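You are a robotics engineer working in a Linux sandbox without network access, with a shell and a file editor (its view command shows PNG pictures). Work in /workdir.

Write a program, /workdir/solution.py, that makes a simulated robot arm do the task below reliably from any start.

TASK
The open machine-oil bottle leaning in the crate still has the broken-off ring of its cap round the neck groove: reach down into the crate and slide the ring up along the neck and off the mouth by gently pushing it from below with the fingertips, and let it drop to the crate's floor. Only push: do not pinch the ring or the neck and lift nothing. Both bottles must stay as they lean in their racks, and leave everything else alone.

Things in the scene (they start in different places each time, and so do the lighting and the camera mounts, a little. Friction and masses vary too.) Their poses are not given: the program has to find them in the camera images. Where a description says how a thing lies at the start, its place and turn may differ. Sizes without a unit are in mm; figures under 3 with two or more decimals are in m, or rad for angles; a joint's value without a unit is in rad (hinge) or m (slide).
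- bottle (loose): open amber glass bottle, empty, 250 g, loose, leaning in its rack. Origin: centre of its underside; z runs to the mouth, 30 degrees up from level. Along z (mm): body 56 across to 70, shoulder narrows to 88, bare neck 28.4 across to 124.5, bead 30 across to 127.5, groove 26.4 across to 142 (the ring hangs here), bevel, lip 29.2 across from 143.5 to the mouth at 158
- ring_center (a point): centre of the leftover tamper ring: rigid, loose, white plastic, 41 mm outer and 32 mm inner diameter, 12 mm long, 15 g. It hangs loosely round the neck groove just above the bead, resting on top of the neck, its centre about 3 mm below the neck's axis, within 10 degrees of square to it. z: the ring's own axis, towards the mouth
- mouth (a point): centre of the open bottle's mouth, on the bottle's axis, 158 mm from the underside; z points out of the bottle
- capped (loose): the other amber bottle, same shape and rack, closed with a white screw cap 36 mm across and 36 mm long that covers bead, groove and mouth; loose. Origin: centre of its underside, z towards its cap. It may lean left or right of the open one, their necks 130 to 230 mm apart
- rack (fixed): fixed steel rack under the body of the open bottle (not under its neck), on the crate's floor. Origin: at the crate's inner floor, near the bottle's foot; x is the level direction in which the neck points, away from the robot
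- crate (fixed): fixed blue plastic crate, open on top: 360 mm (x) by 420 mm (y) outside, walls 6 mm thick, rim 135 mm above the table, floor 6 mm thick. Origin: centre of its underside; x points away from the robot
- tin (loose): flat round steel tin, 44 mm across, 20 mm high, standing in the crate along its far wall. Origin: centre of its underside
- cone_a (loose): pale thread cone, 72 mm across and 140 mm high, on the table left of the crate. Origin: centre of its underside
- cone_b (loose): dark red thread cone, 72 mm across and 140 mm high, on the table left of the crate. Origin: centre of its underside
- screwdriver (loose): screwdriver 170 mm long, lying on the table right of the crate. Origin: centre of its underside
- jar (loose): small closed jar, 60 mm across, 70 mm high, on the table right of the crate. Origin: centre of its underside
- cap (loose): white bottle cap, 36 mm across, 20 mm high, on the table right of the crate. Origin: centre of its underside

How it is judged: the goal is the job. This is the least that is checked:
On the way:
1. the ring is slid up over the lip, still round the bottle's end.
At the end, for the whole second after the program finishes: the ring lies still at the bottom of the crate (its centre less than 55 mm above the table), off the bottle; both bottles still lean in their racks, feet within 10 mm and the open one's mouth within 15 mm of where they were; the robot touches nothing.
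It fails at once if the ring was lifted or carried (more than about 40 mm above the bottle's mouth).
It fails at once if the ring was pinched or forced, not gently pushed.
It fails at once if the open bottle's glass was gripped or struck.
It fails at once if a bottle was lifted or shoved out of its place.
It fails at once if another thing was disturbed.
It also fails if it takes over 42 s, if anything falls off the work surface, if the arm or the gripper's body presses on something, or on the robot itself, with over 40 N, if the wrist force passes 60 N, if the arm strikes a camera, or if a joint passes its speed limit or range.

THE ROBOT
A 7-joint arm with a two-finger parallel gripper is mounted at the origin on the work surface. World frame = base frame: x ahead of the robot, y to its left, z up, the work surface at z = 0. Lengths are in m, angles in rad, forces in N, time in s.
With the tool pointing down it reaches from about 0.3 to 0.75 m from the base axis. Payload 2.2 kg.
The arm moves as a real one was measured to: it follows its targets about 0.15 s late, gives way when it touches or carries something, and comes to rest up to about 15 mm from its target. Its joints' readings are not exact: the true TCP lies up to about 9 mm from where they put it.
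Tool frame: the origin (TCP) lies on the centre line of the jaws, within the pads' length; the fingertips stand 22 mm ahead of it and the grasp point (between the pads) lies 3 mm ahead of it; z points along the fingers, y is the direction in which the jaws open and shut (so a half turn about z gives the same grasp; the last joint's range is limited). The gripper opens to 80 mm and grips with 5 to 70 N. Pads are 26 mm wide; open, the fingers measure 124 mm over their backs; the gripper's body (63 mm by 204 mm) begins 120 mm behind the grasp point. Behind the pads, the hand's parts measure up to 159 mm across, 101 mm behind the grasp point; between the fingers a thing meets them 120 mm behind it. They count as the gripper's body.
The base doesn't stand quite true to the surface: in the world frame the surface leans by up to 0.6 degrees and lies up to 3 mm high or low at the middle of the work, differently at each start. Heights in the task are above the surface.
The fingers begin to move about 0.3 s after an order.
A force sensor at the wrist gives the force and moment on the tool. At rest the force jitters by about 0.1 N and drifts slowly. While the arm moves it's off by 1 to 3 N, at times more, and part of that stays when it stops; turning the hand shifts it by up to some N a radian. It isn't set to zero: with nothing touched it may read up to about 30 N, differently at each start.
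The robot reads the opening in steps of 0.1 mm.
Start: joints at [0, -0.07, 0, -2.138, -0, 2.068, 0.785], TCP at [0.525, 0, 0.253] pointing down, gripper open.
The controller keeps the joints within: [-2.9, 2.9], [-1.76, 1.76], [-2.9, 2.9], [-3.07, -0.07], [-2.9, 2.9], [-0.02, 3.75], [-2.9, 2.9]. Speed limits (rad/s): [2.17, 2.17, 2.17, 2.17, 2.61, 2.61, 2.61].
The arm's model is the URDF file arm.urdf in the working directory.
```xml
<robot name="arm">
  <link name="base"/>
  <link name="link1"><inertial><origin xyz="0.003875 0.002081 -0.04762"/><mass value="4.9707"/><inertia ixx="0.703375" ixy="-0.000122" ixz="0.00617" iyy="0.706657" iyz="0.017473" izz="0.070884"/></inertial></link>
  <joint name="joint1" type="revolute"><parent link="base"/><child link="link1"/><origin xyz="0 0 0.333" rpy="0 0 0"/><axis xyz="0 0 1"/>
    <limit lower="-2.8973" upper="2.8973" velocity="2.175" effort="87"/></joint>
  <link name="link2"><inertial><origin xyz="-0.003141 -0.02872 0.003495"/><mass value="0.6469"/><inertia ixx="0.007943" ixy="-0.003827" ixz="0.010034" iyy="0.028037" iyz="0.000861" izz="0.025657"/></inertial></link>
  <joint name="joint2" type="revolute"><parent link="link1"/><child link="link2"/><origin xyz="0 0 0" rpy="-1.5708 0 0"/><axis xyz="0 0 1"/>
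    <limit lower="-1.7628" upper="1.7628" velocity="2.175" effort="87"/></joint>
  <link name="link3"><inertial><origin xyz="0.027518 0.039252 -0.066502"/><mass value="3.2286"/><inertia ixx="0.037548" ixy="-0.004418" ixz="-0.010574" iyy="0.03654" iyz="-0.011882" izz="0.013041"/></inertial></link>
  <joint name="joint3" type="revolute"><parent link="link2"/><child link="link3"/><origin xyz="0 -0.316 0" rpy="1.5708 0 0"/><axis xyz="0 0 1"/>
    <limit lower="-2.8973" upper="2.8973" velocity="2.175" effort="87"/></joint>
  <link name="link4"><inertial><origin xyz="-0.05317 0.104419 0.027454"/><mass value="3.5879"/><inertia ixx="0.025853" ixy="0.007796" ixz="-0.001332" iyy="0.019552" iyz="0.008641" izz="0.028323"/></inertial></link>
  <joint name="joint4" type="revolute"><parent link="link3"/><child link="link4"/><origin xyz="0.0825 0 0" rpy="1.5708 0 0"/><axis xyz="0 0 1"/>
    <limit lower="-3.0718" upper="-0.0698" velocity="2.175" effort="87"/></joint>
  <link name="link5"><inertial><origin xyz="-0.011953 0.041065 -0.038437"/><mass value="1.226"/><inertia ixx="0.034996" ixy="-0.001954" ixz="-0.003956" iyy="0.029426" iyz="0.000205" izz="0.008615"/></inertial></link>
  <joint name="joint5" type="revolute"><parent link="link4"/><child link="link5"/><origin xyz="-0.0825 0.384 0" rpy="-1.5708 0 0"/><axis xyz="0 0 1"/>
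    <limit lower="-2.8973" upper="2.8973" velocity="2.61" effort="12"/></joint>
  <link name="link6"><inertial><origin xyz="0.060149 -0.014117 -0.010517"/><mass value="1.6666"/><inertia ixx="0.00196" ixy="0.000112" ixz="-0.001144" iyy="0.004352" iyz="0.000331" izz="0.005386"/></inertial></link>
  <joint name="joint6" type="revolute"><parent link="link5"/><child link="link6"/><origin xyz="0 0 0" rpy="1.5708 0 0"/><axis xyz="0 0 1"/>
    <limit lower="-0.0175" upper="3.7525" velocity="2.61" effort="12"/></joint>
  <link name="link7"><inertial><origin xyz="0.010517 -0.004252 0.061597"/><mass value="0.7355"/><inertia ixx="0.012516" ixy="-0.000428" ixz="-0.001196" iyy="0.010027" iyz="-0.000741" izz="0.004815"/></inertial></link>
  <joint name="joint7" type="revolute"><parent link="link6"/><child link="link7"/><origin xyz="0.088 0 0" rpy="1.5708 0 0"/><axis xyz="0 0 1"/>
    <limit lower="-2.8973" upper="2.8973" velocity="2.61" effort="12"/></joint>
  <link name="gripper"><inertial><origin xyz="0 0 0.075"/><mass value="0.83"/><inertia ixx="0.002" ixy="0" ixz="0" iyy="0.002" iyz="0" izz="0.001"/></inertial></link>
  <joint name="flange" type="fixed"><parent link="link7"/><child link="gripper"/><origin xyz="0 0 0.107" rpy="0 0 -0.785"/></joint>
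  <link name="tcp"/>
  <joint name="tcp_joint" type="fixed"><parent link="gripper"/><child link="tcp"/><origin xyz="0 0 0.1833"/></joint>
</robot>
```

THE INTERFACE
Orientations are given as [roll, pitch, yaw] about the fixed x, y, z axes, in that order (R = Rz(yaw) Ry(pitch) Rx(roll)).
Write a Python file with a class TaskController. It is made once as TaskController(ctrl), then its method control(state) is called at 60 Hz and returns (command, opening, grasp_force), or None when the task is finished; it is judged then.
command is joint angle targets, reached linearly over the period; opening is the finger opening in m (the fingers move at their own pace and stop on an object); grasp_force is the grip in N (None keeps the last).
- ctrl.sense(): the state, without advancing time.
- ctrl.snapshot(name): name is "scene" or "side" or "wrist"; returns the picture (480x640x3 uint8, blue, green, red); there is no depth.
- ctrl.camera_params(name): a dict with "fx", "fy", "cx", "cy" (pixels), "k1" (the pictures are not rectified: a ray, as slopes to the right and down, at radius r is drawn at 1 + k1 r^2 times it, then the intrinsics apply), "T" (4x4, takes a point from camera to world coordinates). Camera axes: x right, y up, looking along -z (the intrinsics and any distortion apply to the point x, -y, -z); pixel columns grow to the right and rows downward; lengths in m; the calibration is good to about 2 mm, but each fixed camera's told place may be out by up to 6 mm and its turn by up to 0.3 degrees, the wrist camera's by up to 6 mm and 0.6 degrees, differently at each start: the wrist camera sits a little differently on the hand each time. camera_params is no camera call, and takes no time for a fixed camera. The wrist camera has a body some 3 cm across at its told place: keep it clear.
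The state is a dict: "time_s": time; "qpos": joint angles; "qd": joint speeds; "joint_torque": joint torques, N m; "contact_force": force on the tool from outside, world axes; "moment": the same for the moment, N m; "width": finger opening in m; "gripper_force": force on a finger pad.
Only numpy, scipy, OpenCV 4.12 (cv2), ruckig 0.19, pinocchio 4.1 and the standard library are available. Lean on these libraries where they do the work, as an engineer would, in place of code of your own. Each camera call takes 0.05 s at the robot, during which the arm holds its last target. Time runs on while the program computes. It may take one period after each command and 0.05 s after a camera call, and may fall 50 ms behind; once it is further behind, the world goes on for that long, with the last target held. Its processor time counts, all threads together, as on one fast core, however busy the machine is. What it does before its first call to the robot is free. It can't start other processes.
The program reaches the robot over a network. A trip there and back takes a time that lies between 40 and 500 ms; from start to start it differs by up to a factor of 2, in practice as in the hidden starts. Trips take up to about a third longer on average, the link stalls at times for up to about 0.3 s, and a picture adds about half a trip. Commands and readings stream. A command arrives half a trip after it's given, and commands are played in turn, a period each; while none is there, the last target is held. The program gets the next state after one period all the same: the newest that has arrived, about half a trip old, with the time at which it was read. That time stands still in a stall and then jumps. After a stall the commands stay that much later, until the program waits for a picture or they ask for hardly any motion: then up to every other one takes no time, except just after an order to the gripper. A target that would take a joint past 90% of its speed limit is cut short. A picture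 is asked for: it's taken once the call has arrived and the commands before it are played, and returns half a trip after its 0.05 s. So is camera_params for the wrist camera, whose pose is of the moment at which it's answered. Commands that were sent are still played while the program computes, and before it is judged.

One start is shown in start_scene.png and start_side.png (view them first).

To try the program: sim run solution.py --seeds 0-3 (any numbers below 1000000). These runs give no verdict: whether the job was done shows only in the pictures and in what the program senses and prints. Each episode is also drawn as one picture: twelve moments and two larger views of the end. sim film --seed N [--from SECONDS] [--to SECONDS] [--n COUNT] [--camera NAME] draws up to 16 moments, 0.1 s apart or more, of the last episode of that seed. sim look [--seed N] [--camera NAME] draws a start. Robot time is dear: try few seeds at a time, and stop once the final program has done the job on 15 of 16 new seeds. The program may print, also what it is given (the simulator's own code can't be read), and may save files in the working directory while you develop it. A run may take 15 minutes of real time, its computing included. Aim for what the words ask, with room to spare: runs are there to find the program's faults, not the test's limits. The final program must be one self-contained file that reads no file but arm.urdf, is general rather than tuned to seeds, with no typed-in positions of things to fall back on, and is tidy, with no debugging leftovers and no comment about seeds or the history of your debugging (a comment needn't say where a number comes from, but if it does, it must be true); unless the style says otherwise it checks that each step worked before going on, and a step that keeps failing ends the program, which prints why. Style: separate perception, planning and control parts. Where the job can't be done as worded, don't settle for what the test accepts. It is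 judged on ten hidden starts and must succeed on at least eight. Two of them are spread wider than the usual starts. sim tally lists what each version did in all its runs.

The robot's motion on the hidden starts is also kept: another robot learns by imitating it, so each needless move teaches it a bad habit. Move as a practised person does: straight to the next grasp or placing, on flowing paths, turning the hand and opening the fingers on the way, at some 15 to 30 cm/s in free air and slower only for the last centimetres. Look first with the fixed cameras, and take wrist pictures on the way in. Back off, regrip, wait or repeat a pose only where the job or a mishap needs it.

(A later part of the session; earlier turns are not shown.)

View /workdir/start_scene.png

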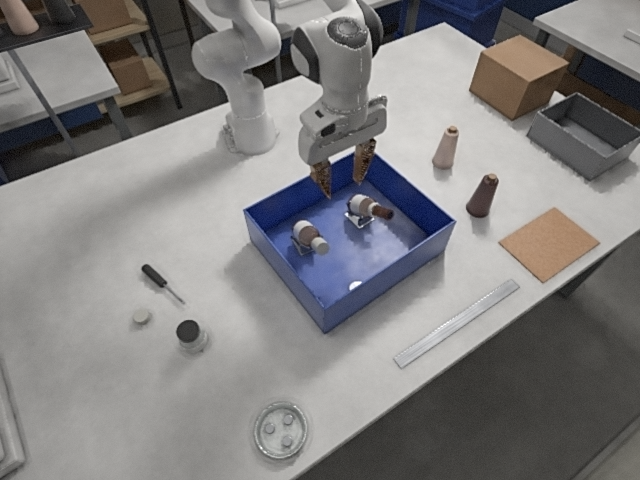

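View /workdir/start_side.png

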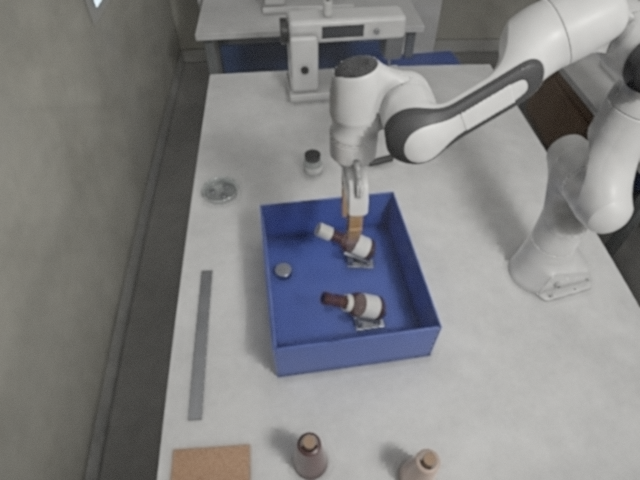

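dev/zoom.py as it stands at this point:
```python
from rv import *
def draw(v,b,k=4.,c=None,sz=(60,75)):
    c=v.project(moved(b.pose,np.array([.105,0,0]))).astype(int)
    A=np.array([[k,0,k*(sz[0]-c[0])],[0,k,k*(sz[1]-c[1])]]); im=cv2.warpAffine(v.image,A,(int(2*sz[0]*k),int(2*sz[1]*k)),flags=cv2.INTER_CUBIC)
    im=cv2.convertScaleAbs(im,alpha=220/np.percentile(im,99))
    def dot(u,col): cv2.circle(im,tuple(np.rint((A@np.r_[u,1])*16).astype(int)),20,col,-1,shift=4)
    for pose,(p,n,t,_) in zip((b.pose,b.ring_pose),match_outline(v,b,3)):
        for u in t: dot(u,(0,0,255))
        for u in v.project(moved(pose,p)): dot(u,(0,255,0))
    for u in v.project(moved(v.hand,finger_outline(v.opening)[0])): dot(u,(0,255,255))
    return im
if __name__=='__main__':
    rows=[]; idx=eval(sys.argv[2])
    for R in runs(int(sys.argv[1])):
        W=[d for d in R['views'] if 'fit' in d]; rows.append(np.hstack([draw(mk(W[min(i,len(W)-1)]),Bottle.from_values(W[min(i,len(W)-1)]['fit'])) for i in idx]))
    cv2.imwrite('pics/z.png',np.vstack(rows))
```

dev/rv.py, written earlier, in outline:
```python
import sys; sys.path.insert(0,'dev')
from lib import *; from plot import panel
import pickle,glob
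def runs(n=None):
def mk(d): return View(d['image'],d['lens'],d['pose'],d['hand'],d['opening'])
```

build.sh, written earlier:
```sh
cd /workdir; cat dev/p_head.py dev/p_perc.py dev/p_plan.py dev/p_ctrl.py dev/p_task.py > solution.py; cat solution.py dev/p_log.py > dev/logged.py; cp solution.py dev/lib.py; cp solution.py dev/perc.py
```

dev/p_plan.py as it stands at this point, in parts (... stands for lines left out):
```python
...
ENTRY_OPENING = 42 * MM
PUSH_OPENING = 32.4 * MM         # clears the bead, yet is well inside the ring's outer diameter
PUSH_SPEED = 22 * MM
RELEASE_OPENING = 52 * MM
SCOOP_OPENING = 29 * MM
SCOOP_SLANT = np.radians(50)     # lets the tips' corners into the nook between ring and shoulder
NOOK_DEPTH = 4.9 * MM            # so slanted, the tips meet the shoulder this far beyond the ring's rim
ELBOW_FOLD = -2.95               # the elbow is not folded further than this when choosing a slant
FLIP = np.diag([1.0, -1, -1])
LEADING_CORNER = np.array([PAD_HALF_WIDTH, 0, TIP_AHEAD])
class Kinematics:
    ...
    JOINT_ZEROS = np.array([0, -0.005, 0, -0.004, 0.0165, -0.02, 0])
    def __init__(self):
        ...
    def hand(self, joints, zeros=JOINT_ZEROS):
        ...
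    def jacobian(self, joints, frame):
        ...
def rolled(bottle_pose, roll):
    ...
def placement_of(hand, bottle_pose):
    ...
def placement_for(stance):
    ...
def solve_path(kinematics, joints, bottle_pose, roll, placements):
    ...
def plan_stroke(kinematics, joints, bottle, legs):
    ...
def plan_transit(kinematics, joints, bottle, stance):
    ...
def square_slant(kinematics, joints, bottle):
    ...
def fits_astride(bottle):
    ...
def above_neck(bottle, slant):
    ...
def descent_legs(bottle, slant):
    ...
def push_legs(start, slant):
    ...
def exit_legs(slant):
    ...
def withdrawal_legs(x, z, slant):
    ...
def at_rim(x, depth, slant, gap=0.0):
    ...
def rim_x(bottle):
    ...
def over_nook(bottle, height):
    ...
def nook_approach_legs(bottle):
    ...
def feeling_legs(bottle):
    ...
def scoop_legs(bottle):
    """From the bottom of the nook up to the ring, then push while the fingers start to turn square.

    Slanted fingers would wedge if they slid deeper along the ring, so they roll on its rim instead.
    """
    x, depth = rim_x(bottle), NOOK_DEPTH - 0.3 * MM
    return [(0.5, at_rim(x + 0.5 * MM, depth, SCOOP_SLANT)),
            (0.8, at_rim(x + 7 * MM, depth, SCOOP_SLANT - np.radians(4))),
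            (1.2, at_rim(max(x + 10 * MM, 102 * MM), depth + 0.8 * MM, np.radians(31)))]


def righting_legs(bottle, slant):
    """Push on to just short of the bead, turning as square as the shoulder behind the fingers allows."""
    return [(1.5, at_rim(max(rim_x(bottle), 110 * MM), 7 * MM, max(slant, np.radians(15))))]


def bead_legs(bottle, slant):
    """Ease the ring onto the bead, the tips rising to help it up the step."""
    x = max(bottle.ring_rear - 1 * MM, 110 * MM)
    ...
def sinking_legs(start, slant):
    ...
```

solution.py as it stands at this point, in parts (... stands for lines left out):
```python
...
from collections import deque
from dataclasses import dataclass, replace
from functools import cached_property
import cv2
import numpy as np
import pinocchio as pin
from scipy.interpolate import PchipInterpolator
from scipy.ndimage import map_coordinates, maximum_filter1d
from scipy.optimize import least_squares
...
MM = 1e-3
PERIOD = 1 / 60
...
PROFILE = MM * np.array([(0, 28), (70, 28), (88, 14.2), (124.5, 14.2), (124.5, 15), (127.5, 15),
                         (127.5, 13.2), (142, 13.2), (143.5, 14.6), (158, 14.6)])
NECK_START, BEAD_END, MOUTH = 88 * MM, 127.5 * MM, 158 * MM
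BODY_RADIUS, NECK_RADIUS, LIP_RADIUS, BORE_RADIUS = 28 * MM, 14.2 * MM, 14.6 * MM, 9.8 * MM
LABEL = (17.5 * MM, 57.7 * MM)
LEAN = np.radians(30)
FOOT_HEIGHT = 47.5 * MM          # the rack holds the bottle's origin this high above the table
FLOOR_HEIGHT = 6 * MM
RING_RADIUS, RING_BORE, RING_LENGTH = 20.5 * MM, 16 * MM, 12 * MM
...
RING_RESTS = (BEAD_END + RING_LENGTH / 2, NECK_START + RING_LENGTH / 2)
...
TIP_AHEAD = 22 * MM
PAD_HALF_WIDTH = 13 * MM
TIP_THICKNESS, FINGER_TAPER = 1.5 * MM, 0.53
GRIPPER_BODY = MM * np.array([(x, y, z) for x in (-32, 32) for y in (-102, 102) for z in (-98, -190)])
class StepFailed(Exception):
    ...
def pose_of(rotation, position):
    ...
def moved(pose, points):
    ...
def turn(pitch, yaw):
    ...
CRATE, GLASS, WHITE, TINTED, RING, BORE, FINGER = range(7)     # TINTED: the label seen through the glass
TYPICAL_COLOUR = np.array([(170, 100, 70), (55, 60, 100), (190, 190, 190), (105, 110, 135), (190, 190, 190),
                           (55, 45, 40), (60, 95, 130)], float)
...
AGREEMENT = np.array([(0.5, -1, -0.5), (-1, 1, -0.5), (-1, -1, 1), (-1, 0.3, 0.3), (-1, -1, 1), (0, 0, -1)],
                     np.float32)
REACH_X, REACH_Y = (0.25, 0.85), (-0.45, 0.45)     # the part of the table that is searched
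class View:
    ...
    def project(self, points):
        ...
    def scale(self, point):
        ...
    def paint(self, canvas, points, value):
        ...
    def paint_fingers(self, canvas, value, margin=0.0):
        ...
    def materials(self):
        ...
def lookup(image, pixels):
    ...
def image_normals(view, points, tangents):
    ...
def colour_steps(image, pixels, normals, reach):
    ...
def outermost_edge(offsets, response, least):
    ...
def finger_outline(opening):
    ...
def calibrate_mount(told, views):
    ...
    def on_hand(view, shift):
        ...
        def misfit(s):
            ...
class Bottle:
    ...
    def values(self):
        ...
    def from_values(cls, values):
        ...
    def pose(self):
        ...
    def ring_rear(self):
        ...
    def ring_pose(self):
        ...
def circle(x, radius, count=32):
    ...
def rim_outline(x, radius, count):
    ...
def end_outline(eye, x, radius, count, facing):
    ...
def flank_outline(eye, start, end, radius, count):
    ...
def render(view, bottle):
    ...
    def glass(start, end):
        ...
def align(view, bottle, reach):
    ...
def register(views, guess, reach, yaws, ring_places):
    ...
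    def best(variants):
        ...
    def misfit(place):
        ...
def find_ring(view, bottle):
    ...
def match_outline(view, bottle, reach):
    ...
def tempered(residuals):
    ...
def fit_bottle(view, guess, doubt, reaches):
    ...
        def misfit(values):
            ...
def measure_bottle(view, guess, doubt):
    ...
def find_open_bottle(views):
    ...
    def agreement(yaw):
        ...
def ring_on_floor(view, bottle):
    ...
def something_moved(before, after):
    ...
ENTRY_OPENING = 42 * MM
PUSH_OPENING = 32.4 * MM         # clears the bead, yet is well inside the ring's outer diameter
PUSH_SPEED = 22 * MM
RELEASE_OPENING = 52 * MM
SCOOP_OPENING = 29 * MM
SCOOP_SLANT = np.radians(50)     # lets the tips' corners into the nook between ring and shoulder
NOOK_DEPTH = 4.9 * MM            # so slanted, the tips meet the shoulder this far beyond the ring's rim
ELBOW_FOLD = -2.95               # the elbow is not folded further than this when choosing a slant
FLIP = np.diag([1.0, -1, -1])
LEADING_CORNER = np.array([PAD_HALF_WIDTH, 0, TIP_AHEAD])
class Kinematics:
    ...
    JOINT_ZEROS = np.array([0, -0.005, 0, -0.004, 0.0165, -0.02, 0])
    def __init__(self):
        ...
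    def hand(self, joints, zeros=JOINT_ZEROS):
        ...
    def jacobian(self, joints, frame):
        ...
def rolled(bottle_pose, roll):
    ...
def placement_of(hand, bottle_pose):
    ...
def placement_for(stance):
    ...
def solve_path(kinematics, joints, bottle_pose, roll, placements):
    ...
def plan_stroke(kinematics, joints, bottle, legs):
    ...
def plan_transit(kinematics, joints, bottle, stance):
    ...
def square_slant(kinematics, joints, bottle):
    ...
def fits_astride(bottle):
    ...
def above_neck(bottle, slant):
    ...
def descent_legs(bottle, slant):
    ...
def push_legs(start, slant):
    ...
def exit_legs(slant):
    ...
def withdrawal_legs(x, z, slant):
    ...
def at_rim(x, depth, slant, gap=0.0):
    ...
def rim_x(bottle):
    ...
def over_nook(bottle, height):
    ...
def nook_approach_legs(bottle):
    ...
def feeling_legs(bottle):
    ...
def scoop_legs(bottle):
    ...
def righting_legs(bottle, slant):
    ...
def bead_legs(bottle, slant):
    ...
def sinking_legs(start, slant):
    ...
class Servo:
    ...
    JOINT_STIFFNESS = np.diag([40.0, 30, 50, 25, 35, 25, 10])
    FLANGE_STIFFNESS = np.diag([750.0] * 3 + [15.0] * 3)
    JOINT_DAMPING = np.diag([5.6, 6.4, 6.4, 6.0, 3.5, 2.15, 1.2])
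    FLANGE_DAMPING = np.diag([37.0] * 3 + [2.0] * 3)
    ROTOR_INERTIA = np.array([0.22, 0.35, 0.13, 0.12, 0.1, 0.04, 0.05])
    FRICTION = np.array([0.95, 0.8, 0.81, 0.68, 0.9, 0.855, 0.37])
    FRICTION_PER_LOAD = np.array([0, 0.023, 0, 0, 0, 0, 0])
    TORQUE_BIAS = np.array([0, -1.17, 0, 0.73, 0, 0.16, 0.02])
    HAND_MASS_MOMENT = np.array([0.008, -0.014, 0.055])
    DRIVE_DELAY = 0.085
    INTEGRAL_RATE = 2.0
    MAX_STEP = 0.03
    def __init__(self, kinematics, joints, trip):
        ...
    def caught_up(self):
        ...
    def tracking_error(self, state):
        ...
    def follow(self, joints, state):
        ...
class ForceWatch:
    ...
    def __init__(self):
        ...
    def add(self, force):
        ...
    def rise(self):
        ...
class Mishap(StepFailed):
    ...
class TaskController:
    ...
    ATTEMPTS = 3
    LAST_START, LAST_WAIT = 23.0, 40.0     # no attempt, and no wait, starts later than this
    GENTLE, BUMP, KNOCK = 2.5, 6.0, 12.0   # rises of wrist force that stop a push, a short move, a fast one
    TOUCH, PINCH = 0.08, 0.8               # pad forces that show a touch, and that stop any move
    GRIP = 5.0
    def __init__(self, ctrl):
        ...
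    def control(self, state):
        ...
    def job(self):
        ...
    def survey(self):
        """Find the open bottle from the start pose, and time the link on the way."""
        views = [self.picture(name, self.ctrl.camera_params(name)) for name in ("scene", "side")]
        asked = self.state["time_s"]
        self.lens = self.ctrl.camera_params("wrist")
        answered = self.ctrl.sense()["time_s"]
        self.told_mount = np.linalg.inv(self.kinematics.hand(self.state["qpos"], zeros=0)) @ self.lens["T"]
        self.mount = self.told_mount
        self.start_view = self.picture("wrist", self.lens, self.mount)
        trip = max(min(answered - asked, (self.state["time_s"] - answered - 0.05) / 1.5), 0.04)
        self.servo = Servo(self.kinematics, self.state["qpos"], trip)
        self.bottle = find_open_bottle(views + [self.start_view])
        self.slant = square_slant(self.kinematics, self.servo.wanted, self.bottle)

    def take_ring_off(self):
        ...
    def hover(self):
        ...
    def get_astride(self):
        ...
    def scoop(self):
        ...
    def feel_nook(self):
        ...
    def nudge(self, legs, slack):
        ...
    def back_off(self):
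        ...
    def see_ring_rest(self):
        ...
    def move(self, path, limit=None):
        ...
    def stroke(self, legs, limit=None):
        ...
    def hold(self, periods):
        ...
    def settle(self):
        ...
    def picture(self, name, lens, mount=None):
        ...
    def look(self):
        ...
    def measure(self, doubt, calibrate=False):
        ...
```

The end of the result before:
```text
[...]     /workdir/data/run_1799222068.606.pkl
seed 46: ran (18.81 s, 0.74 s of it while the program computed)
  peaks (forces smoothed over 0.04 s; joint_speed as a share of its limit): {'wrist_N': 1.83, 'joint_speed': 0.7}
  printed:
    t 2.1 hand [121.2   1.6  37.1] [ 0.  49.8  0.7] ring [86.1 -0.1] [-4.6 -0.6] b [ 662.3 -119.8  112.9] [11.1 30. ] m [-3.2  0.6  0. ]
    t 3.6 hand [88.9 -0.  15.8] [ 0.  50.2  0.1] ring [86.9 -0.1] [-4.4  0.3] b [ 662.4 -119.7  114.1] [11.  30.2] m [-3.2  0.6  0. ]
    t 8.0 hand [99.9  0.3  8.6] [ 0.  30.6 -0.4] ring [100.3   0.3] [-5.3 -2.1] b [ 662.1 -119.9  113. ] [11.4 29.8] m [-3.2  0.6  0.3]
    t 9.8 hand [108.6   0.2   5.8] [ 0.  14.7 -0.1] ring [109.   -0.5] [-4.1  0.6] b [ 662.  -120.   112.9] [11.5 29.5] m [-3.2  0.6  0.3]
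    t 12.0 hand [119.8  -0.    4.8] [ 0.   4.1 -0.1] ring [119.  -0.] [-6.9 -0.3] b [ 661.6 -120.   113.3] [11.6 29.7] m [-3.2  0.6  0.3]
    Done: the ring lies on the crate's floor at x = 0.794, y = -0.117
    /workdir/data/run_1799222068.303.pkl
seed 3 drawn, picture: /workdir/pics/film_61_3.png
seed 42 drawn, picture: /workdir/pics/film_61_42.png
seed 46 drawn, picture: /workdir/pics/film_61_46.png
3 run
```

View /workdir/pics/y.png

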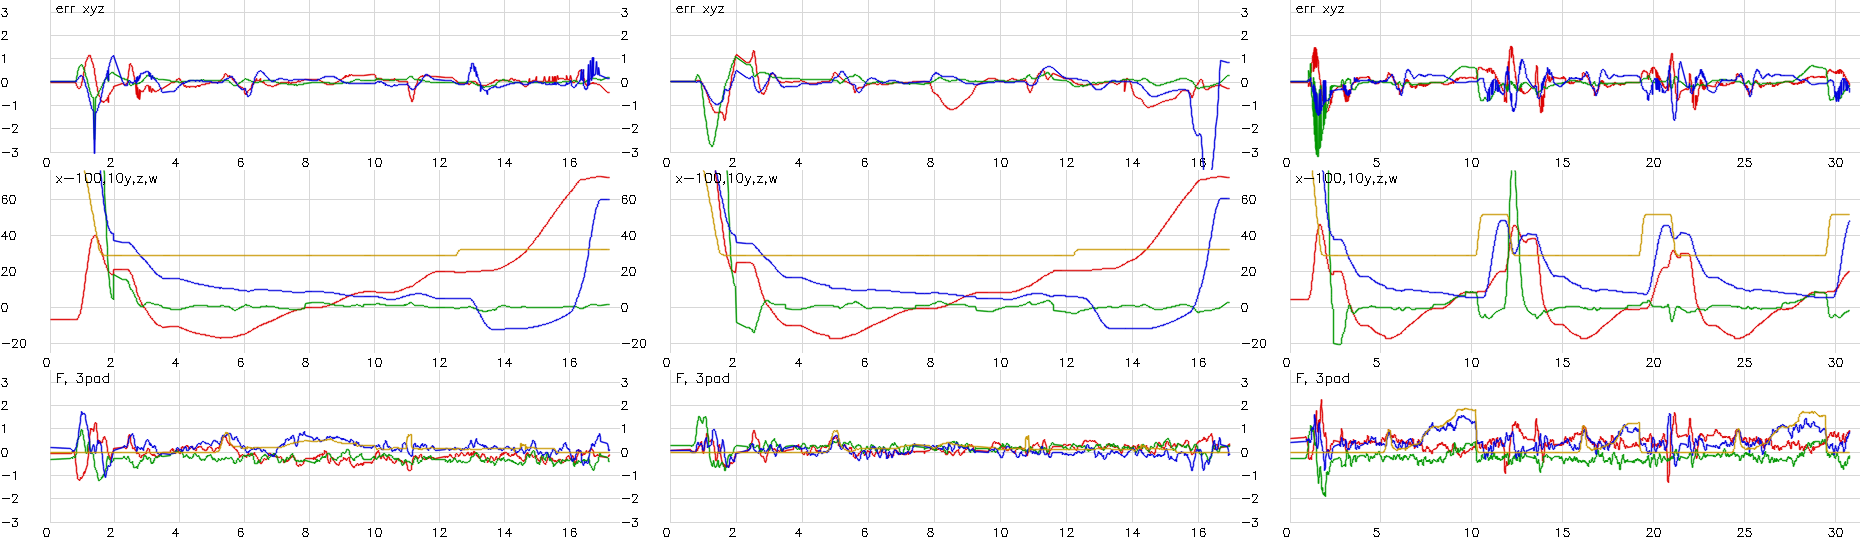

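```bash
cd /workdir && python3 dev/zoom.py 2 "(1,2,3)"; python3 - <<'E'
import sys; sys.path.insert(0,'dev')
from rv import *
for R in runs(5):
  L=R['log']; print()
  for l in L[::10]:
    s=l[0]
    if 4.5<s['time_s']<9.5:
        B=Bottle.from_values(l[3]).pose; H=K.hand(s['qpos']); r,p=placement_of(H,B)
        print('%.2f'%s['time_s'],p[:3]*1e3,'sl %.0f roll %.1f'%(np.degrees(p[4]),np.degrees(r)),'w %.1f pad %.2f'%(s['width']*1e3,s['gripper_force']),(s['contact_force']-np.mean([m[0]['contact_force'] for m in L[200:220]],0))@B[:3,:3])
E
```

View /workdir/pics/z.png

```text

4.56 [84.41  0.04 12.31] sl 50 roll 3.7 w 29.0 pad 0.00 [ 0.01 -0.19 -0.34]
4.72 [83.7   0.05 11.7 ] sl 50 roll 3.7 w 29.0 pad 0.04 [-0.09 -0.13 -0.1 ]
4.89 [82.61  0.06 10.67] sl 50 roll 3.7 w 29.0 pad 0.32 [0.55 0.05 0.54]
5.06 [82.81  0.1  10.68] sl 50 roll 3.7 w 29.0 pad 0.18 [-0.06 -0.06  0.37]
5.22 [83.4   0.24 10.36] sl 50 roll 3.7 w 29.0 pad 0.08 [-0.2  -0.1   0.29]
5.39 [84.18  0.19  9.79] sl 50 roll 3.7 w 29.0 pad 0.06 [-0.67 -0.13 -0.29]
5.56 [84.93  0.14  9.46] sl 50 roll 3.7 w 29.0 pad 0.06 [-0.5   0.03 -0.04]
5.72 [86.67 -0.02  9.26] sl 49 roll 3.7 w 29.0 pad 0.07 [-0.27  0.02 -0.08]
5.89 [88.64 -0.04  9.62] sl 48 roll 3.7 w 29.0 pad 0.05 [-0.29  0.27 -0.07]
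6.06 [90.28 -0.04  9.7 ] sl 47 roll 3.7 w 29.0 pad 0.05 [ 0.09 -0.02 -0.03]
6.22 [91.6  -0.04  9.55] sl 46 roll 3.7 w 29.0 pad 0.06 [-0.18  0.49 -0.18]
6.39 [92.91 -0.08  9.33] sl 44 roll 3.7 w 29.0 pad 0.06 [-0.38  0.36 -0.17]
6.56 [94.39 -0.09  9.18] sl 42 roll 3.7 w 29.0 pad 0.06 [-0.17 -0.11  0.1 ]
6.72 [95.84 -0.11  8.9 ] sl 39 roll 3.6 w 29.0 pad 0.08 [-0.14  0.05 -0.33]
6.89 [97.12 -0.11  8.62] sl 36 roll 3.6 w 29.0 pad 0.11 [-0.76  0.17  0.48]
7.06 [98.23 -0.09  8.4 ] sl 33 roll 3.6 w 29.0 pad 0.12 [-0.69 -0.19  0.  ]
7.22 [99.02 -0.07  8.24] sl 32 roll 3.6 w 29.0 pad 0.13 [-0.29  0.21  0.07]
7.67 [99.25  0.2   7.81] sl 31 roll 3.5 w 29.0 pad 0.12 [-0.41 -0.11  0.06]
7.83 [99.24  0.2   7.8 ] sl 31 roll 3.5 w 29.0 pad 0.12 [-0.01  0.16  0.03]
8.00 [99.72  0.13  7.6 ] sl 30 roll 3.5 w 29.0 pad 0.15 [-0.25  0.21 -0.16]
8.17 [100.58   0.11   7.58] sl 28 roll 3.5 w 29.0 pad 0.13 [-0.24 -0.11  0.22]
8.33 [101.89   0.05   7.36] sl 26 roll 3.5 w 29.0 pad 0.13 [-0.21 -0.29  0.23]
8.50 [103.45   0.01   6.97] sl 23 roll 3.5 w 29.0 pad 0.12 [-0.41  0.09  0.13]
8.67 [105.09   0.01   6.6 ] sl 21 roll 3.5 w 29.0 pad 0.11 [-0.32  0.12 -0.02]
8.83 [106.57  -0.     6.31] sl 18 roll 3.5 w 29.0 pad 0.10 [-0.78 -0.17 -0.03]
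9.00 [107.73   0.01   6.13] sl 16 roll 3.6 w 29.0 pad 0.09 [-0.33 -0.03  0.12]
9.17 [108.4    0.06   6.02] sl 15 roll 3.6 w 29.0 pad 0.09 [-0.66  0.    0.25]

4.57 [84.83 -0.09 12.9 ] sl 50 roll 11.3 w 29.0 pad 0.01 [-0.12  0.08 -0.08]
4.73 [83.91 -0.03 12.15] sl 50 roll 11.3 w 29.0 pad 0.01 [0.02 0.19 0.03]
4.90 [83.23 -0.06 11.54] sl 50 roll 11.3 w 29.0 pad 0.01 [ 0.09 -0.07 -0.23]
5.07 [82.59 -0.06 11.02] sl 50 roll 11.3 w 29.0 pad 0.01 [-0.36  0.19 -0.01]
5.23 [82.44 -0.04 10.85] sl 50 roll 11.3 w 29.0 pad 0.15 [ 0.21 -0.16 -0.05]
5.40 [82.32 -0.01 10.67] sl 50 roll 11.3 w 29.0 pad 0.31 [0.35 0.03 0.55]
5.57 [82.24  0.   10.57] sl 50 roll 11.3 w 29.0 pad 0.50 [ 0.74 -0.04  0.9 ]
5.73 [82.53  0.15 10.65] sl 50 roll 11.3 w 29.0 pad 0.19 [ 0.22 -0.21  0.29]
5.90 [83.04  0.11 10.25] sl 50 roll 11.3 w 29.0 pad 0.12 [ 0.02 -0.17  0.32]
6.07 [83.99  0.02  9.72] sl 50 roll 11.3 w 29.0 pad 0.08 [-0.26  0.   -0.19]
6.23 [84.96 -0.22  9.18] sl 50 roll 11.3 w 29.0 pad 0.11 [-0.11 -0.1  -0.07]
6.40 [86.52 -0.26  9.21] sl 49 roll 11.3 w 29.0 pad 0.09 [ 0.08 -0.32  0.23]
6.57 [88.37 -0.22  9.35] sl 48 roll 11.3 w 29.0 pad 0.07 [-0.28  0.14  0.17]
6.73 [90.09 -0.2   9.29] sl 47 roll 11.3 w 29.0 pad 0.07 [-0.34  0.3  -0.16]
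6.90 [91.69 -0.16  9.32] sl 45 roll 11.3 w 29.0 pad 0.08 [ 0.1   0.29 -0.36]
7.07 [93.17 -0.16  9.31] sl 43 roll 11.2 w 29.0 pad 0.08 [-0.33 -0.33  0.08]
7.23 [94.7  -0.09  9.16] sl 41 roll 11.2 w 29.0 pad 0.08 [-0.23 -0.04 -0.07]
7.40 [96.13 -0.1   8.88] sl 38 roll 11.2 w 29.0 pad 0.10 [-0.24  0.01  0.11]
7.57 [97.42 -0.08  8.6 ] sl 35 roll 11.2 w 29.0 pad 0.12 [-0.37 -0.03  0.4 ]
7.73 [98.46 -0.06  8.38] sl 33 roll 11.2 w 29.0 pad 0.14 [-0.48 -0.11  0.2 ]
8.34 [99.52  0.11  8.03] sl 31 roll 11.1 w 29.0 pad 0.15 [-0.59 -0.08 -0.07]
8.51 [99.64  0.07  8.01] sl 30 roll 11.1 w 29.0 pad 0.16 [-0.45  0.31 -0.  ]
8.68 [100.25   0.09   7.94] sl 29 roll 11.1 w 29.0 pad 0.16 [-0.31 -0.22  0.21]
8.84 [101.3    0.06   7.72] sl 27 roll 11.1 w 29.0 pad 0.16 [-0.6  -0.17  0.12]
9.01 [102.79  -0.04   7.37] sl 25 roll 11.1 w 29.0 pad 0.15 [-0.52 -0.36  0.05]
9.18 [104.37  -0.17   6.87] sl 22 roll 11.0 w 29.0 pad 0.16 [-0.42 -0.03  0.58]
9.34 [105.82  -0.24   6.46] sl 20 roll 11.0 w 29.0 pad 0.15 [-0.3  -0.3   0.41]

4.62 [85.04  0.08 12.82] sl 50 roll -5.7 w 29.0 pad 0.00 [ 0.14 -0.33 -0.02]
4.79 [84.44  0.08 12.24] sl 50 roll -5.7 w 29.0 pad 0.00 [-0.08 -0.11  0.02]
4.96 [83.82  0.05 11.65] sl 50 roll -5.7 w 29.0 pad 0.00 [0.07 0.23 0.02]
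5.12 [83.2   0.05 11.08] sl 50 roll -5.7 w 29.0 pad 0.00 [ 0.19 -0.31  0.24]
5.29 [82.94  0.07 10.78] sl 50 roll -5.7 w 29.0 pad 0.15 [0.25 0.07 0.19]
5.46 [82.85  0.06 10.62] sl 50 roll -5.7 w 29.0 pad 0.27 [0.29 0.02 0.47]
5.62 [83.34 -0.11 10.4 ] sl 50 roll -5.7 w 29.0 pad 0.08 [ 0.07 -0.13  0.3 ]
5.79 [84.09 -0.08  9.67] sl 50 roll -5.7 w 29.0 pad 0.08 [-0.14 -0.17  0.09]
5.96 [84.98  0.07  9.4 ] sl 50 roll -5.7 w 29.0 pad 0.05 [-0.25 -0.    0.07]
6.12 [86.22  0.08  9.02] sl 50 roll -5.7 w 29.0 pad 0.06 [-0.13 -0.03 -0.4 ]
6.29 [88.05 -0.02  9.69] sl 49 roll -5.7 w 29.0 pad 0.06 [-0.1  -0.05 -0.08]
6.47 [89.75  0.01 10.05] sl 48 roll -5.7 w 29.0 pad 0.06 [-0.58 -0.25 -0.16]
6.62 [90.96  0.06  9.82] sl 46 roll -5.7 w 29.0 pad 0.06 [-0.32 -0.04 -0.36]
6.79 [92.16  0.07  9.48] sl 45 roll -5.6 w 29.0 pad 0.06 [-0.22  0.14 -0.51]
6.96 [93.58 -0.    9.33] sl 43 roll -5.6 w 29.0 pad 0.07 [-0.47  0.16 -0.4 ]
7.12 [95.1  -0.07  9.13] sl 40 roll -5.6 w 29.0 pad 0.07 [-0.19 -0.22 -0.02]
7.29 [96.46 -0.08  8.8 ] sl 37 roll -5.5 w 29.0 pad 0.10 [-0.56 -0.09  0.32]
7.46 [97.64 -0.12  8.53] sl 35 roll -5.5 w 29.0 pad 0.12 [-0.4   0.15  0.33]
7.62 [98.59 -0.13  8.32] sl 33 roll -5.4 w 29.0 pad 0.14 [-1.05 -0.15  0.15]
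7.79 [99.19 -0.09  8.19] sl 31 roll -5.4 w 29.0 pad 0.15 [-0.85 -0.11  0.45]
8.17 [99.88  0.26  8.58] sl 31 roll -5.6 w 29.0 pad 0.15 [-0.44 -0.52  0.23]
8.33 [99.99  0.25  8.59] sl 30 roll -5.6 w 29.0 pad 0.16 [-0.12  0.02  0.15]
8.50 [100.56   0.22   8.46] sl 29 roll -5.6 w 29.0 pad 0.17 [0.19 0.08 0.19]
8.67 [101.59   0.16   8.16] sl 27 roll -5.6 w 29.0 pad 0.18 [-0.43  0.13  0.28]
8.83 [102.99   0.11   7.67] sl 25 roll -5.6 w 29.0 pad 0.14 [-0.6  -0.03  0.15]
9.00 [104.53   0.08   7.12] sl 22 roll -5.6 w 29.0 pad 0.12 [-0.64  0.05  0.08]
9.17 [105.99   0.05   6.63] sl 19 roll -5.6 w 29.0 pad 0.12 [-0.43  0.36  0.33]
9.33 [107.21   0.09   6.26] sl 17 roll -5.6 w 29.0 pad 0.13 [-1.02 -0.24  0.07]

4.58 [84.91  0.1  12.88] sl 50 roll -6.8 w 29.0 pad 0.00 [-0.03  0.08  0.03]
4.74 [84.21  0.1  12.31] sl 50 roll -6.8 w 29.0 pad 0.00 [ 0.08 -0.02  0.17]
4.91 [82.4   0.09 10.71] sl 50 roll -6.8 w 29.0 pad 0.24 [0.33 0.08 0.61]
5.08 [82.39  0.04 10.63] sl 50 roll -6.8 w 29.0 pad 0.29 [0.21 0.02 0.62]
5.24 [82.98  0.04 10.53] sl 50 roll -6.8 w 29.0 pad 0.05 [0.13 0.2  0.35]
5.41 [83.94  0.21  9.85] sl 50 roll -6.8 w 29.0 pad 0.01 [-0.06  0.06  0.19]
5.58 [84.71  0.29  9.58] sl 50 roll -6.8 w 29.0 pad 0.02 [-0.21 -0.14  0.12]
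5.74 [86.17  0.2   9.2 ] sl 49 roll -6.8 w 29.0 pad 0.04 [-0.1   0.26 -0.2 ]
5.91 [87.76 -0.01  9.53] sl 49 roll -6.8 w 29.0 pad 0.04 [-0.28 -0.07 -0.02]
6.08 [89.36 -0.06  9.73] sl 47 roll -6.8 w 29.0 pad 0.05 [-0.22 -0.04  0.23]
6.24 [90.77  0.01  9.62] sl 46 roll -6.8 w 29.0 pad 0.05 [-0.07 -0.15  0.21]
6.41 [92.1   0.01  9.36] sl 45 roll -6.7 w 29.0 pad 0.05 [ 0.13 -0.38  0.02]
6.58 [93.55 -0.06  9.22] sl 42 roll -6.7 w 29.0 pad 0.05 [-0.51 -0.15 -0.57]
6.74 [95.1  -0.04  9.  ] sl 40 roll -6.7 w 29.0 pad 0.05 [-0.39 -0.16 -0.23]
6.91 [96.54 -0.02  8.66] sl 37 roll -6.7 w 29.0 pad 0.06 [-0.27 -0.07  0.05]
7.08 [97.74 -0.05  8.35] sl 34 roll -6.6 w 29.0 pad 0.08 [-0.11 -0.37 -0.14]
7.24 [98.67 -0.09  8.15] sl 32 roll -6.6 w 29.0 pad 0.10 [-0.24 -0.09 -0.07]
7.41 [99.18 -0.07  8.05] sl 31 roll -6.6 w 29.0 pad 0.10 [-0.1   0.02  0.48]
7.71 [99.3   0.09  7.89] sl 31 roll -6.7 w 29.0 pad 0.10 [-0.19 -0.15  0.36]
7.97 [99.15  0.2   8.12] sl 31 roll -6.7 w 29.0 pad 0.05 [ 0.08 -0.2   0.41]
8.14 [99.78  0.33  7.96] sl 30 roll -6.7 w 29.0 pad 0.09 [-0.02  0.07  0.16]
8.31 [100.6    0.23   7.61] sl 28 roll -6.7 w 29.0 pad 0.12 [-0.13 -0.12  0.36]
8.47 [101.84   0.14   7.32] sl 26 roll -6.7 w 29.0 pad 0.13 [-0.24  0.17  0.54]
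8.64 [103.34   0.15   6.93] sl 24 roll -6.7 w 29.0 pad 0.11 [0.01 0.21 0.41]
8.81 [104.92   0.15   6.49] sl 21 roll -6.8 w 29.0 pad 0.09 [-0.14  0.24  0.2 ]
8.97 [106.34   0.1    6.11] sl 18 roll -6.9 w 29.0 pad 0.08 [0.08 0.11 0.27]
9.14 [107.4    0.03   5.91] sl 17 roll -7.0 w 29.0 pad 0.09 [ 0.31 -0.12  0.32]

4.58 [87.39  0.06 15.11] sl 50 roll 2.8 w 29.0 pad 0.00 [ 0.11 -0.22  0.21]
4.76 [85.92  0.01 13.77] sl 50 roll 2.8 w 29.0 pad 0.00 [-0.13  0.15 -0.18]
4.92 [85.05  0.01 12.98] sl 50 roll 2.8 w 29.0 pad 0.00 [ 0.01  0.11 -0.21]
5.09 [84.4  -0.   12.41] sl 50 roll 2.8 w 29.0 pad 0.00 [ 0.24 -0.25 -0.05]
5.25 [83.76 -0.   11.84] sl 50 roll 2.8 w 29.0 pad 0.06 [ 0.08 -0.09 -0.11]
5.42 [82.43 -0.04 10.57] sl 50 roll 2.8 w 29.0 pad 0.32 [0.45 0.04 0.37]
5.59 [82.8  -0.05 10.53] sl 50 roll 2.8 w 29.0 pad 0.12 [ 0.19 -0.15  0.19]
5.76 [83.54 -0.11  9.91] sl 50 roll 2.8 w 29.0 pad 0.05 [ 0.4   0.01 -0.04]
5.92 [84.5  -0.07  9.42] sl 50 roll 2.8 w 29.0 pad 0.03 [-0.13 -0.11 -0.18]
6.09 [85.42 -0.12  9.11] sl 50 roll 2.8 w 29.0 pad 0.04 [ 0.02 -0.15 -0.25]
6.26 [87.12 -0.13  9.54] sl 49 roll 2.8 w 29.0 pad 0.05 [ 0.17  0.13 -0.11]
6.42 [88.89 -0.02 10.07] sl 48 roll 2.8 w 29.0 pad 0.05 [ 0.02 -0.29 -0.2 ]
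6.58 [90.14 -0.04 10.01] sl 47 roll 2.8 w 29.0 pad 0.08 [-0.01 -0.05  0.21]
6.75 [91.34 -0.13  9.7 ] sl 46 roll 2.8 w 29.0 pad 0.10 [ 0.27  0.13 -0.12]
6.92 [92.81 -0.1   9.52] sl 44 roll 2.9 w 29.0 pad 0.11 [-0.04 -0.17 -0.14]
7.09 [94.39 -0.09  9.38] sl 41 roll 2.9 w 29.0 pad 0.12 [ 0.36 -0.39  0.01]
7.25 [95.76 -0.06  9.09] sl 38 roll 3.0 w 29.0 pad 0.18 [ 0.09 -0.25 -0.06]
7.42 [97.11 -0.07  8.77] sl 35 roll 3.0 w 29.0 pad 0.26 [-0.3  -0.08  0.52]
7.58 [98.17 -0.06  8.58] sl 33 roll 3.1 w 29.0 pad 0.30 [-0.2  -0.43  0.37]
7.76 [98.97 -0.04  8.42] sl 32 roll 3.1 w 29.0 pad 0.34 [-0.41 -0.25  0.77]
8.12 [99.09  0.15  8.08] sl 31 roll 2.9 w 29.0 pad 0.36 [-0.14 -0.47  0.47]
8.28 [99.15  0.15  8.07] sl 31 roll 2.9 w 29.0 pad 0.37 [-0.3  -0.09  0.6 ]
8.45 [99.68  0.16  7.92] sl 30 roll 2.9 w 29.0 pad 0.39 [-0.19 -0.21  0.61]
8.62 [100.69   0.21   7.64] sl 28 roll 2.9 w 29.0 pad 0.42 [-0.46  0.14  0.65]
8.78 [102.1    0.32   7.31] sl 25 roll 3.0 w 29.0 pad 0.46 [-0.35  0.18  0.86]
8.95 [103.66   0.43   6.93] sl 23 roll 3.0 w 29.0 pad 0.49 [-0.24  0.07  0.91]
9.12 [105.25   0.54   6.55] sl 20 roll 3.0 w 29.0 pad 0.57 [-0.1   0.05  0.47]
9.28 [106.64   0.61   6.26] sl 18 roll 3.0 w 29.0 pad 0.61 [-0.39  0.1   0.95]
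9.45 [107.71   0.67   6.06] sl 16 roll 2.9 w 29.0 pad 0.60 [-0.35 -0.04  1.14]
```

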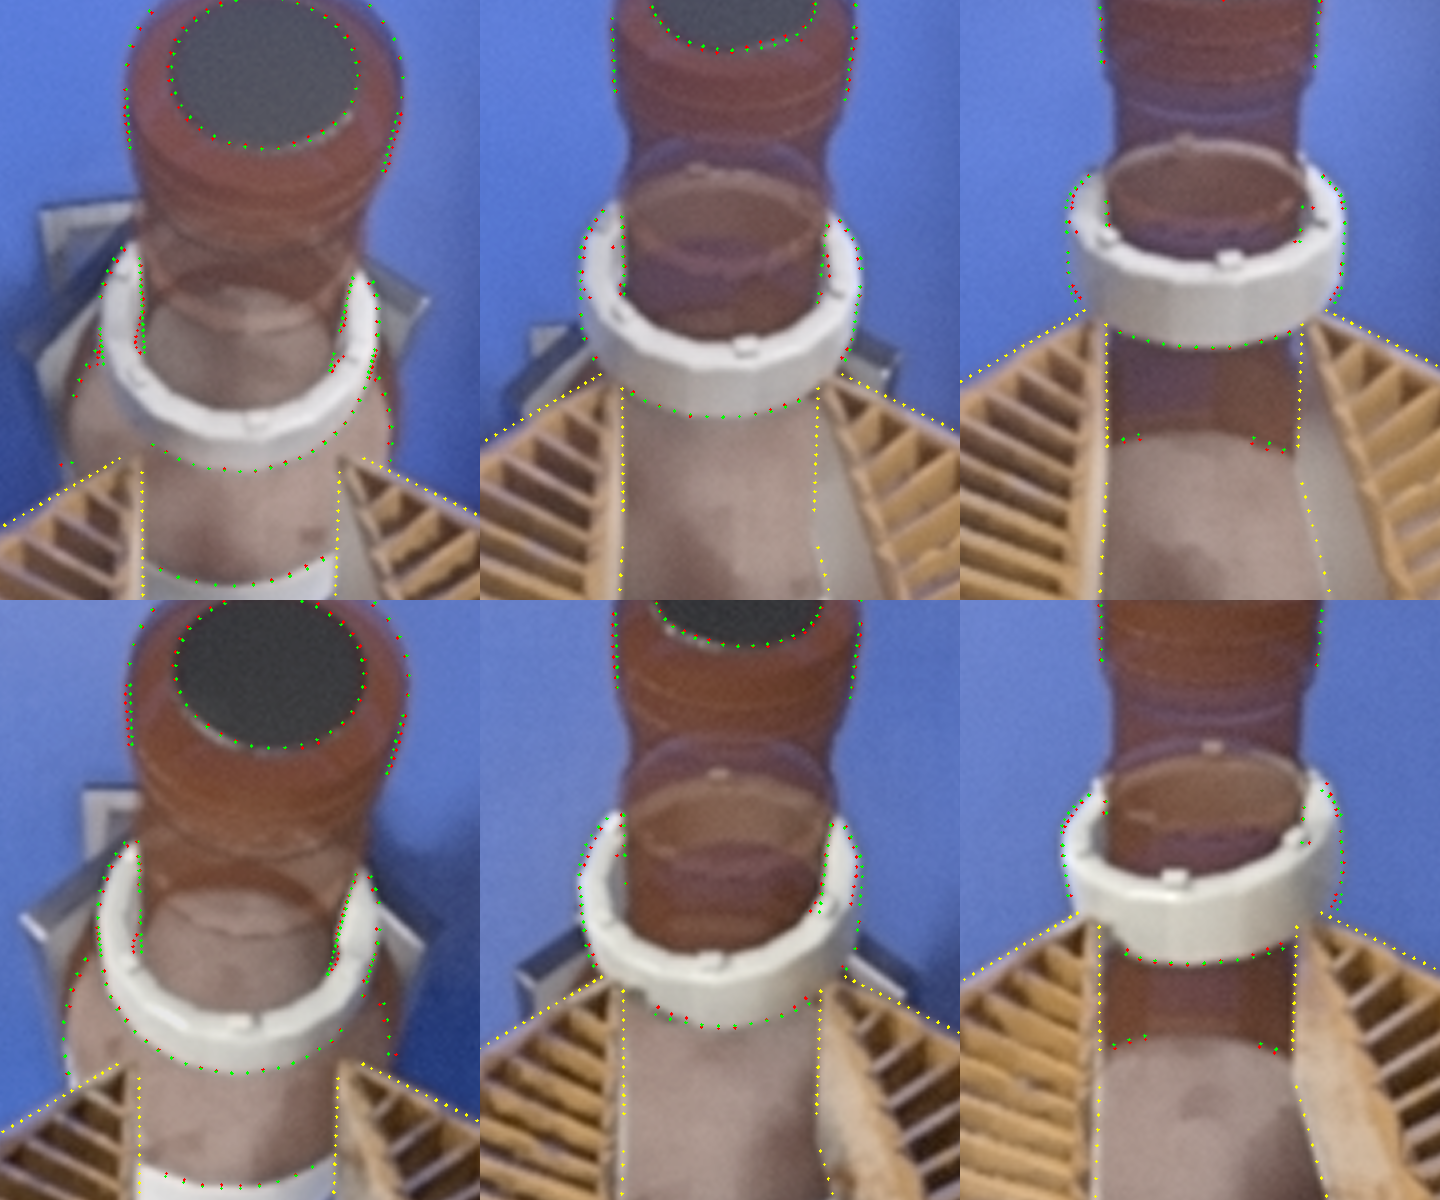

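```bash
cd /workdir && python3 - <<'E'
p='dev/p_plan.py'; s=open(p).read()
i=s.index("    x, depth = rim_x(bottle), NOOK_DEPTH - 0.3 * MM"); j=s.index("\n\ndef righting_legs")
s=s[:i]+'''    x = rim_x(bottle)
    return [(0.5, at_rim(x + 0.5 * MM, NOOK_DEPTH, SCOOP_SLANT)),
            (0.6, at_rim(x + 4.5 * MM, NOOK_DEPTH + 0.6 * MM, np.radians(45))),
            (0.45, at_rim(x + 8 * MM, NOOK_DEPTH + 0.9 * MM, np.radians(39))),
            (0.8, at_rim(max(x + 10 * MM, 102 * MM), NOOK_DEPTH + 1.1 * MM, np.radians(30)))]
'''+s[j:]
open(p,'w').write(s)
E
sh dev/build.sh; sim run dev/logged.py --seeds 3,37;  python3 dev/rv.py 2;  python3 dev/zoom.py 2 "(1,2,3,4)"
```

View /workdir/pics/y.png

```text
seed 3: ran (18.66 s, 0.89 s of it while the program computed)
  peaks (forces smoothed over 0.04 s; joint_speed as a share of its limit): {'wrist_N': 1.6, 'joint_speed': 0.48}
  printed:
    t 2.5 hand [120.   -2.1  37.7] [ 0.  49.6 -2.5] ring [86.5  0.1] [-4.4  0.5] b [ 592.4 -225.7  109.1] [-5.1 29.7] m [0.9 0.  2.2]
    t 4.1 hand [89.8 -0.  17.3] [ 0.  50.1  0.1] ring [86.4  0. ] [-4.4  0.3] b [ 592.9 -225.8  109.5] [-5.2 29.8] m [0.9 0.  2.2]
    t 8.0 hand [99.2  0.2  7.4] [ 0.  29.5 -0.4] ring [100.4  -0.1] [-5.1  1. ] b [ 593.3 -225.9  110.9] [-4.8 29.5] m [0.9 0.  0.8]
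    t 9.8 hand [108.4  -0.    5.1] [ 0.  15.  -0.2] ring [109.3  -0.3] [-3.8  0.7] b [ 592.9 -225.9  111.6] [-4.5 29.6] m [0.9 0.  0.8]
    t 12.0 hand [119.8  -0.2   5. ] [0.  3.7 0. ] ring [119.8   0.3] [-4.8  0.2] b [ 592.5 -225.7  111.9] [-4.6 29.4] m [0.9 0.  0.8]
    Done: the ring lies on the crate's floor at x = 0.697, y = -0.240
    /workdir/data/run_1799222255.430.pkl
seed 37: ran (18.45 s, 0.58 s of it while the program computed)
  peaks (forces smoothed over 0.04 s; joint_speed as a share of its limit): {'wrist_N': 1.9, 'joint_speed': 0.73}
  printed:
    t 2.2 hand [117.1   0.7  35.9] [ 0.  49.7 -1.5] ring [86.1  0.1] [-4.2  0.5] b [ 657.1 -170.7  112.9] [-2.3 29.6] m [ 2.7  1.1 -4.7]
    t 3.7 hand [89.4 -0.3 16.8] [ 0.  50.1  0. ] ring [86.4 -0.1] [-5.   0.4] b [ 657.3 -170.4  113.8] [-2.4 29.8] m [ 2.7  1.1 -4.7]
    t 7.8 hand [99.5  0.2  7.8] [ 0.  29.4 -0.1] ring [100.7  -0. ] [-5.2  0.3] b [ 657.3 -170.6  113.3] [-2.2 29.3] m [ 2.7  1.1 -4.9]
    t 9.6 hand [108.1  -0.    5. ] [ 0. 15.  0.] ring [109.1  -0.4] [-4.7 -0.5] b [ 657.1 -170.6  114.2] [-2.2 29.4] m [ 2.7  1.1 -4.9]
    t 11.9 hand [120.2  -0.1   5.2] [-0.   3.8  0. ] ring [120.5   0.2] [-8.1  0.5] b [ 656.6 -170.5  114.1] [-2.3 29.3] m [ 2.7  1.1 -4.9]
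    Done: the ring lies on the crate's floor at x = 0.763, y = -0.174
    /workdir/data/run_1799222257.326.pkl
seed 3 drawn, picture: /workdir/pics/film_63_3.png
seed 37 drawn, picture: /workdir/pics/film_63_37.png
2 run
```

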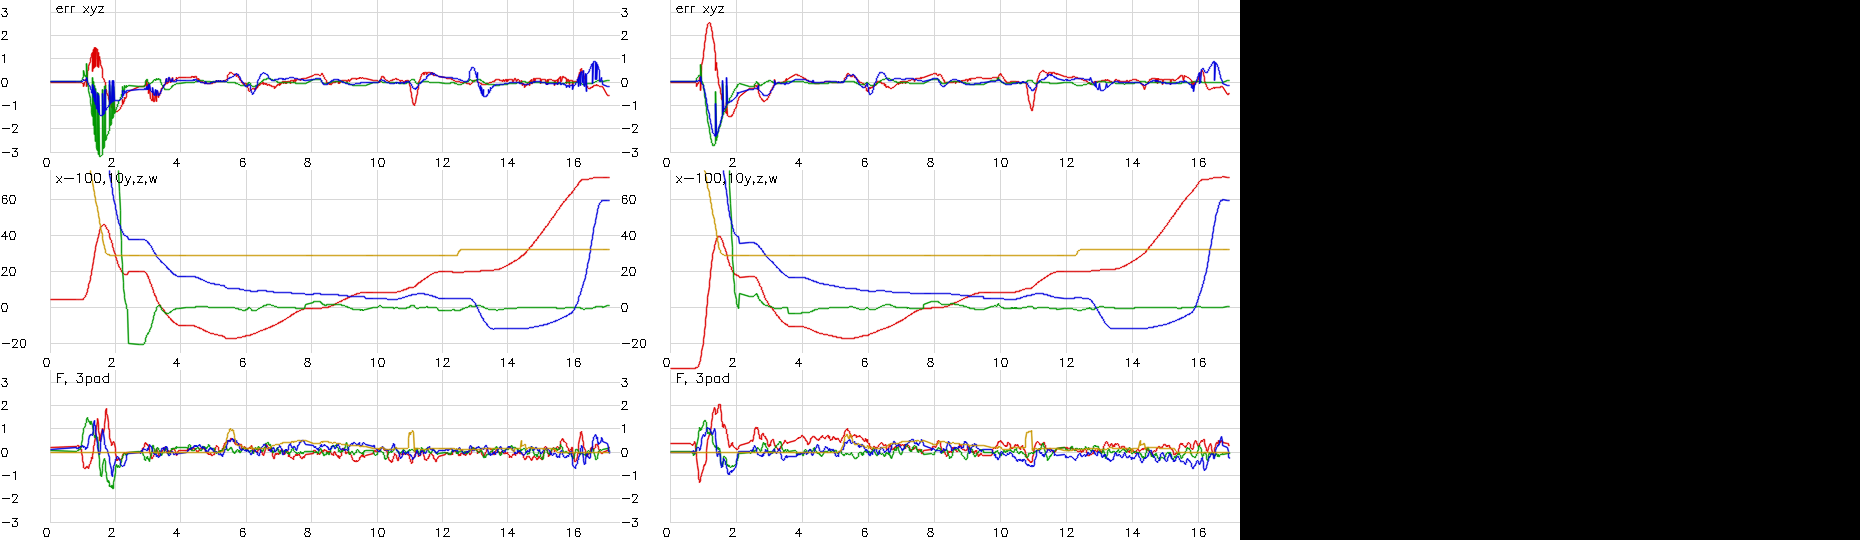

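```bash
cd /workdir && python3 - <<'E'
p='dev/p_task.py'; s=open(p).read()
a='''        self.told_mount = np.linalg.inv(self.kinematics.hand(self.state["qpos"], zeros=0)) @ self.lens["T"]
        self.mount = self.told_mount
'''
b='''        as_read = self.kinematics.hand(self.state["qpos"], zeros=0)     # the told pose rests on the raw readings
        self.mount = self.told_mount = np.linalg.inv(as_read) @ self.lens["T"]
'''
assert a in s; open(p,'w').write(s.replace(a,b))
E
sh dev/build.sh; awk 'length>120' solution.py; sim run solution.py --seeds 200-207
```

```text
seed 200: ran (9.77 s, 0.34 s of it while the program computed)
  peaks (forces smoothed over 0.04 s; joint_speed as a share of its limit): {'wrist_N': 0.93, 'joint_speed': 0.54}
  printed:
    Done: the ring lies on the crate's floor at x = 0.739, y = 0.118
seed 201: ran (9.39 s, 0.47 s of it while the program computed)
  peaks (forces smoothed over 0.04 s; joint_speed as a share of its limit): {'wrist_N': 0.9, 'joint_speed': 0.52}
  printed:
    Done: the ring lies on the crate's floor at x = 0.639, y = 0.067
seed 202: ran (18.82 s, 0.68 s of it while the program computed)
  peaks (forces smoothed over 0.04 s; joint_speed as a share of its limit): {'wrist_N': 1.5, 'joint_speed': 0.43}
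  printed:
    Done: the ring lies on the crate's floor at x = 0.683, y = -0.071
seed 203: ran (18.6 s, 0.59 s of it while the program computed)
  peaks (forces smoothed over 0.04 s; joint_speed as a share of its limit): {'wrist_N': 1.74, 'joint_speed': 0.42}
  printed:
    Done: the ring lies on the crate's floor at x = 0.702, y = 0.060
seed 204: ran (8.93 s, 0.4 s of it while the program computed)
  peaks (forces smoothed over 0.04 s; joint_speed as a share of its limit): {'wrist_N': 1.04, 'joint_speed': 0.53}
  printed:
    Done: the ring lies on the crate's floor at x = 0.749, y = 0.107
seed 205: ran (9.15 s, 0.55 s of it while the program computed)
  peaks (forces smoothed over 0.04 s; joint_speed as a share of its limit): {'wrist_N': 0.89, 'joint_speed': 0.54}
  printed:
    Done: the ring lies on the crate's floor at x = 0.724, y = 0.030
seed 206: ran (9.12 s, 0.52 s of it while the program computed)
  peaks (forces smoothed over 0.04 s; joint_speed as a share of its limit): {'wrist_N': 0.89, 'joint_speed': 0.52}
  printed:
    Done: the ring lies on the crate's floor at x = 0.753, y = -0.076
seed 207: ran (8.97 s, 0.41 s of it while the program computed)
  peaks (forces smoothed over 0.04 s; joint_speed as a share of its limit): {'wrist_N': 0.9, 'joint_speed': 0.54}
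  printed:
    Done: the ring lies on the crate's floor at x = 0.660, y = -0.002
seed 200 drawn, picture: /workdir/pics/film_71_200.png
seed 201 drawn, picture: /workdir/pics/film_71_201.png
seed 202 drawn, picture: /workdir/pics/film_71_202.png
seed 203 drawn, picture: /workdir/pics/film_71_203.png
seed 204 drawn, picture: /workdir/pics/film_71_204.png
seed 205 drawn, picture: /workdir/pics/film_71_205.png
seed 206 drawn, picture: /workdir/pics/film_71_206.png
seed 207 drawn, picture: /workdir/pics/film_71_207.png
8 run
```

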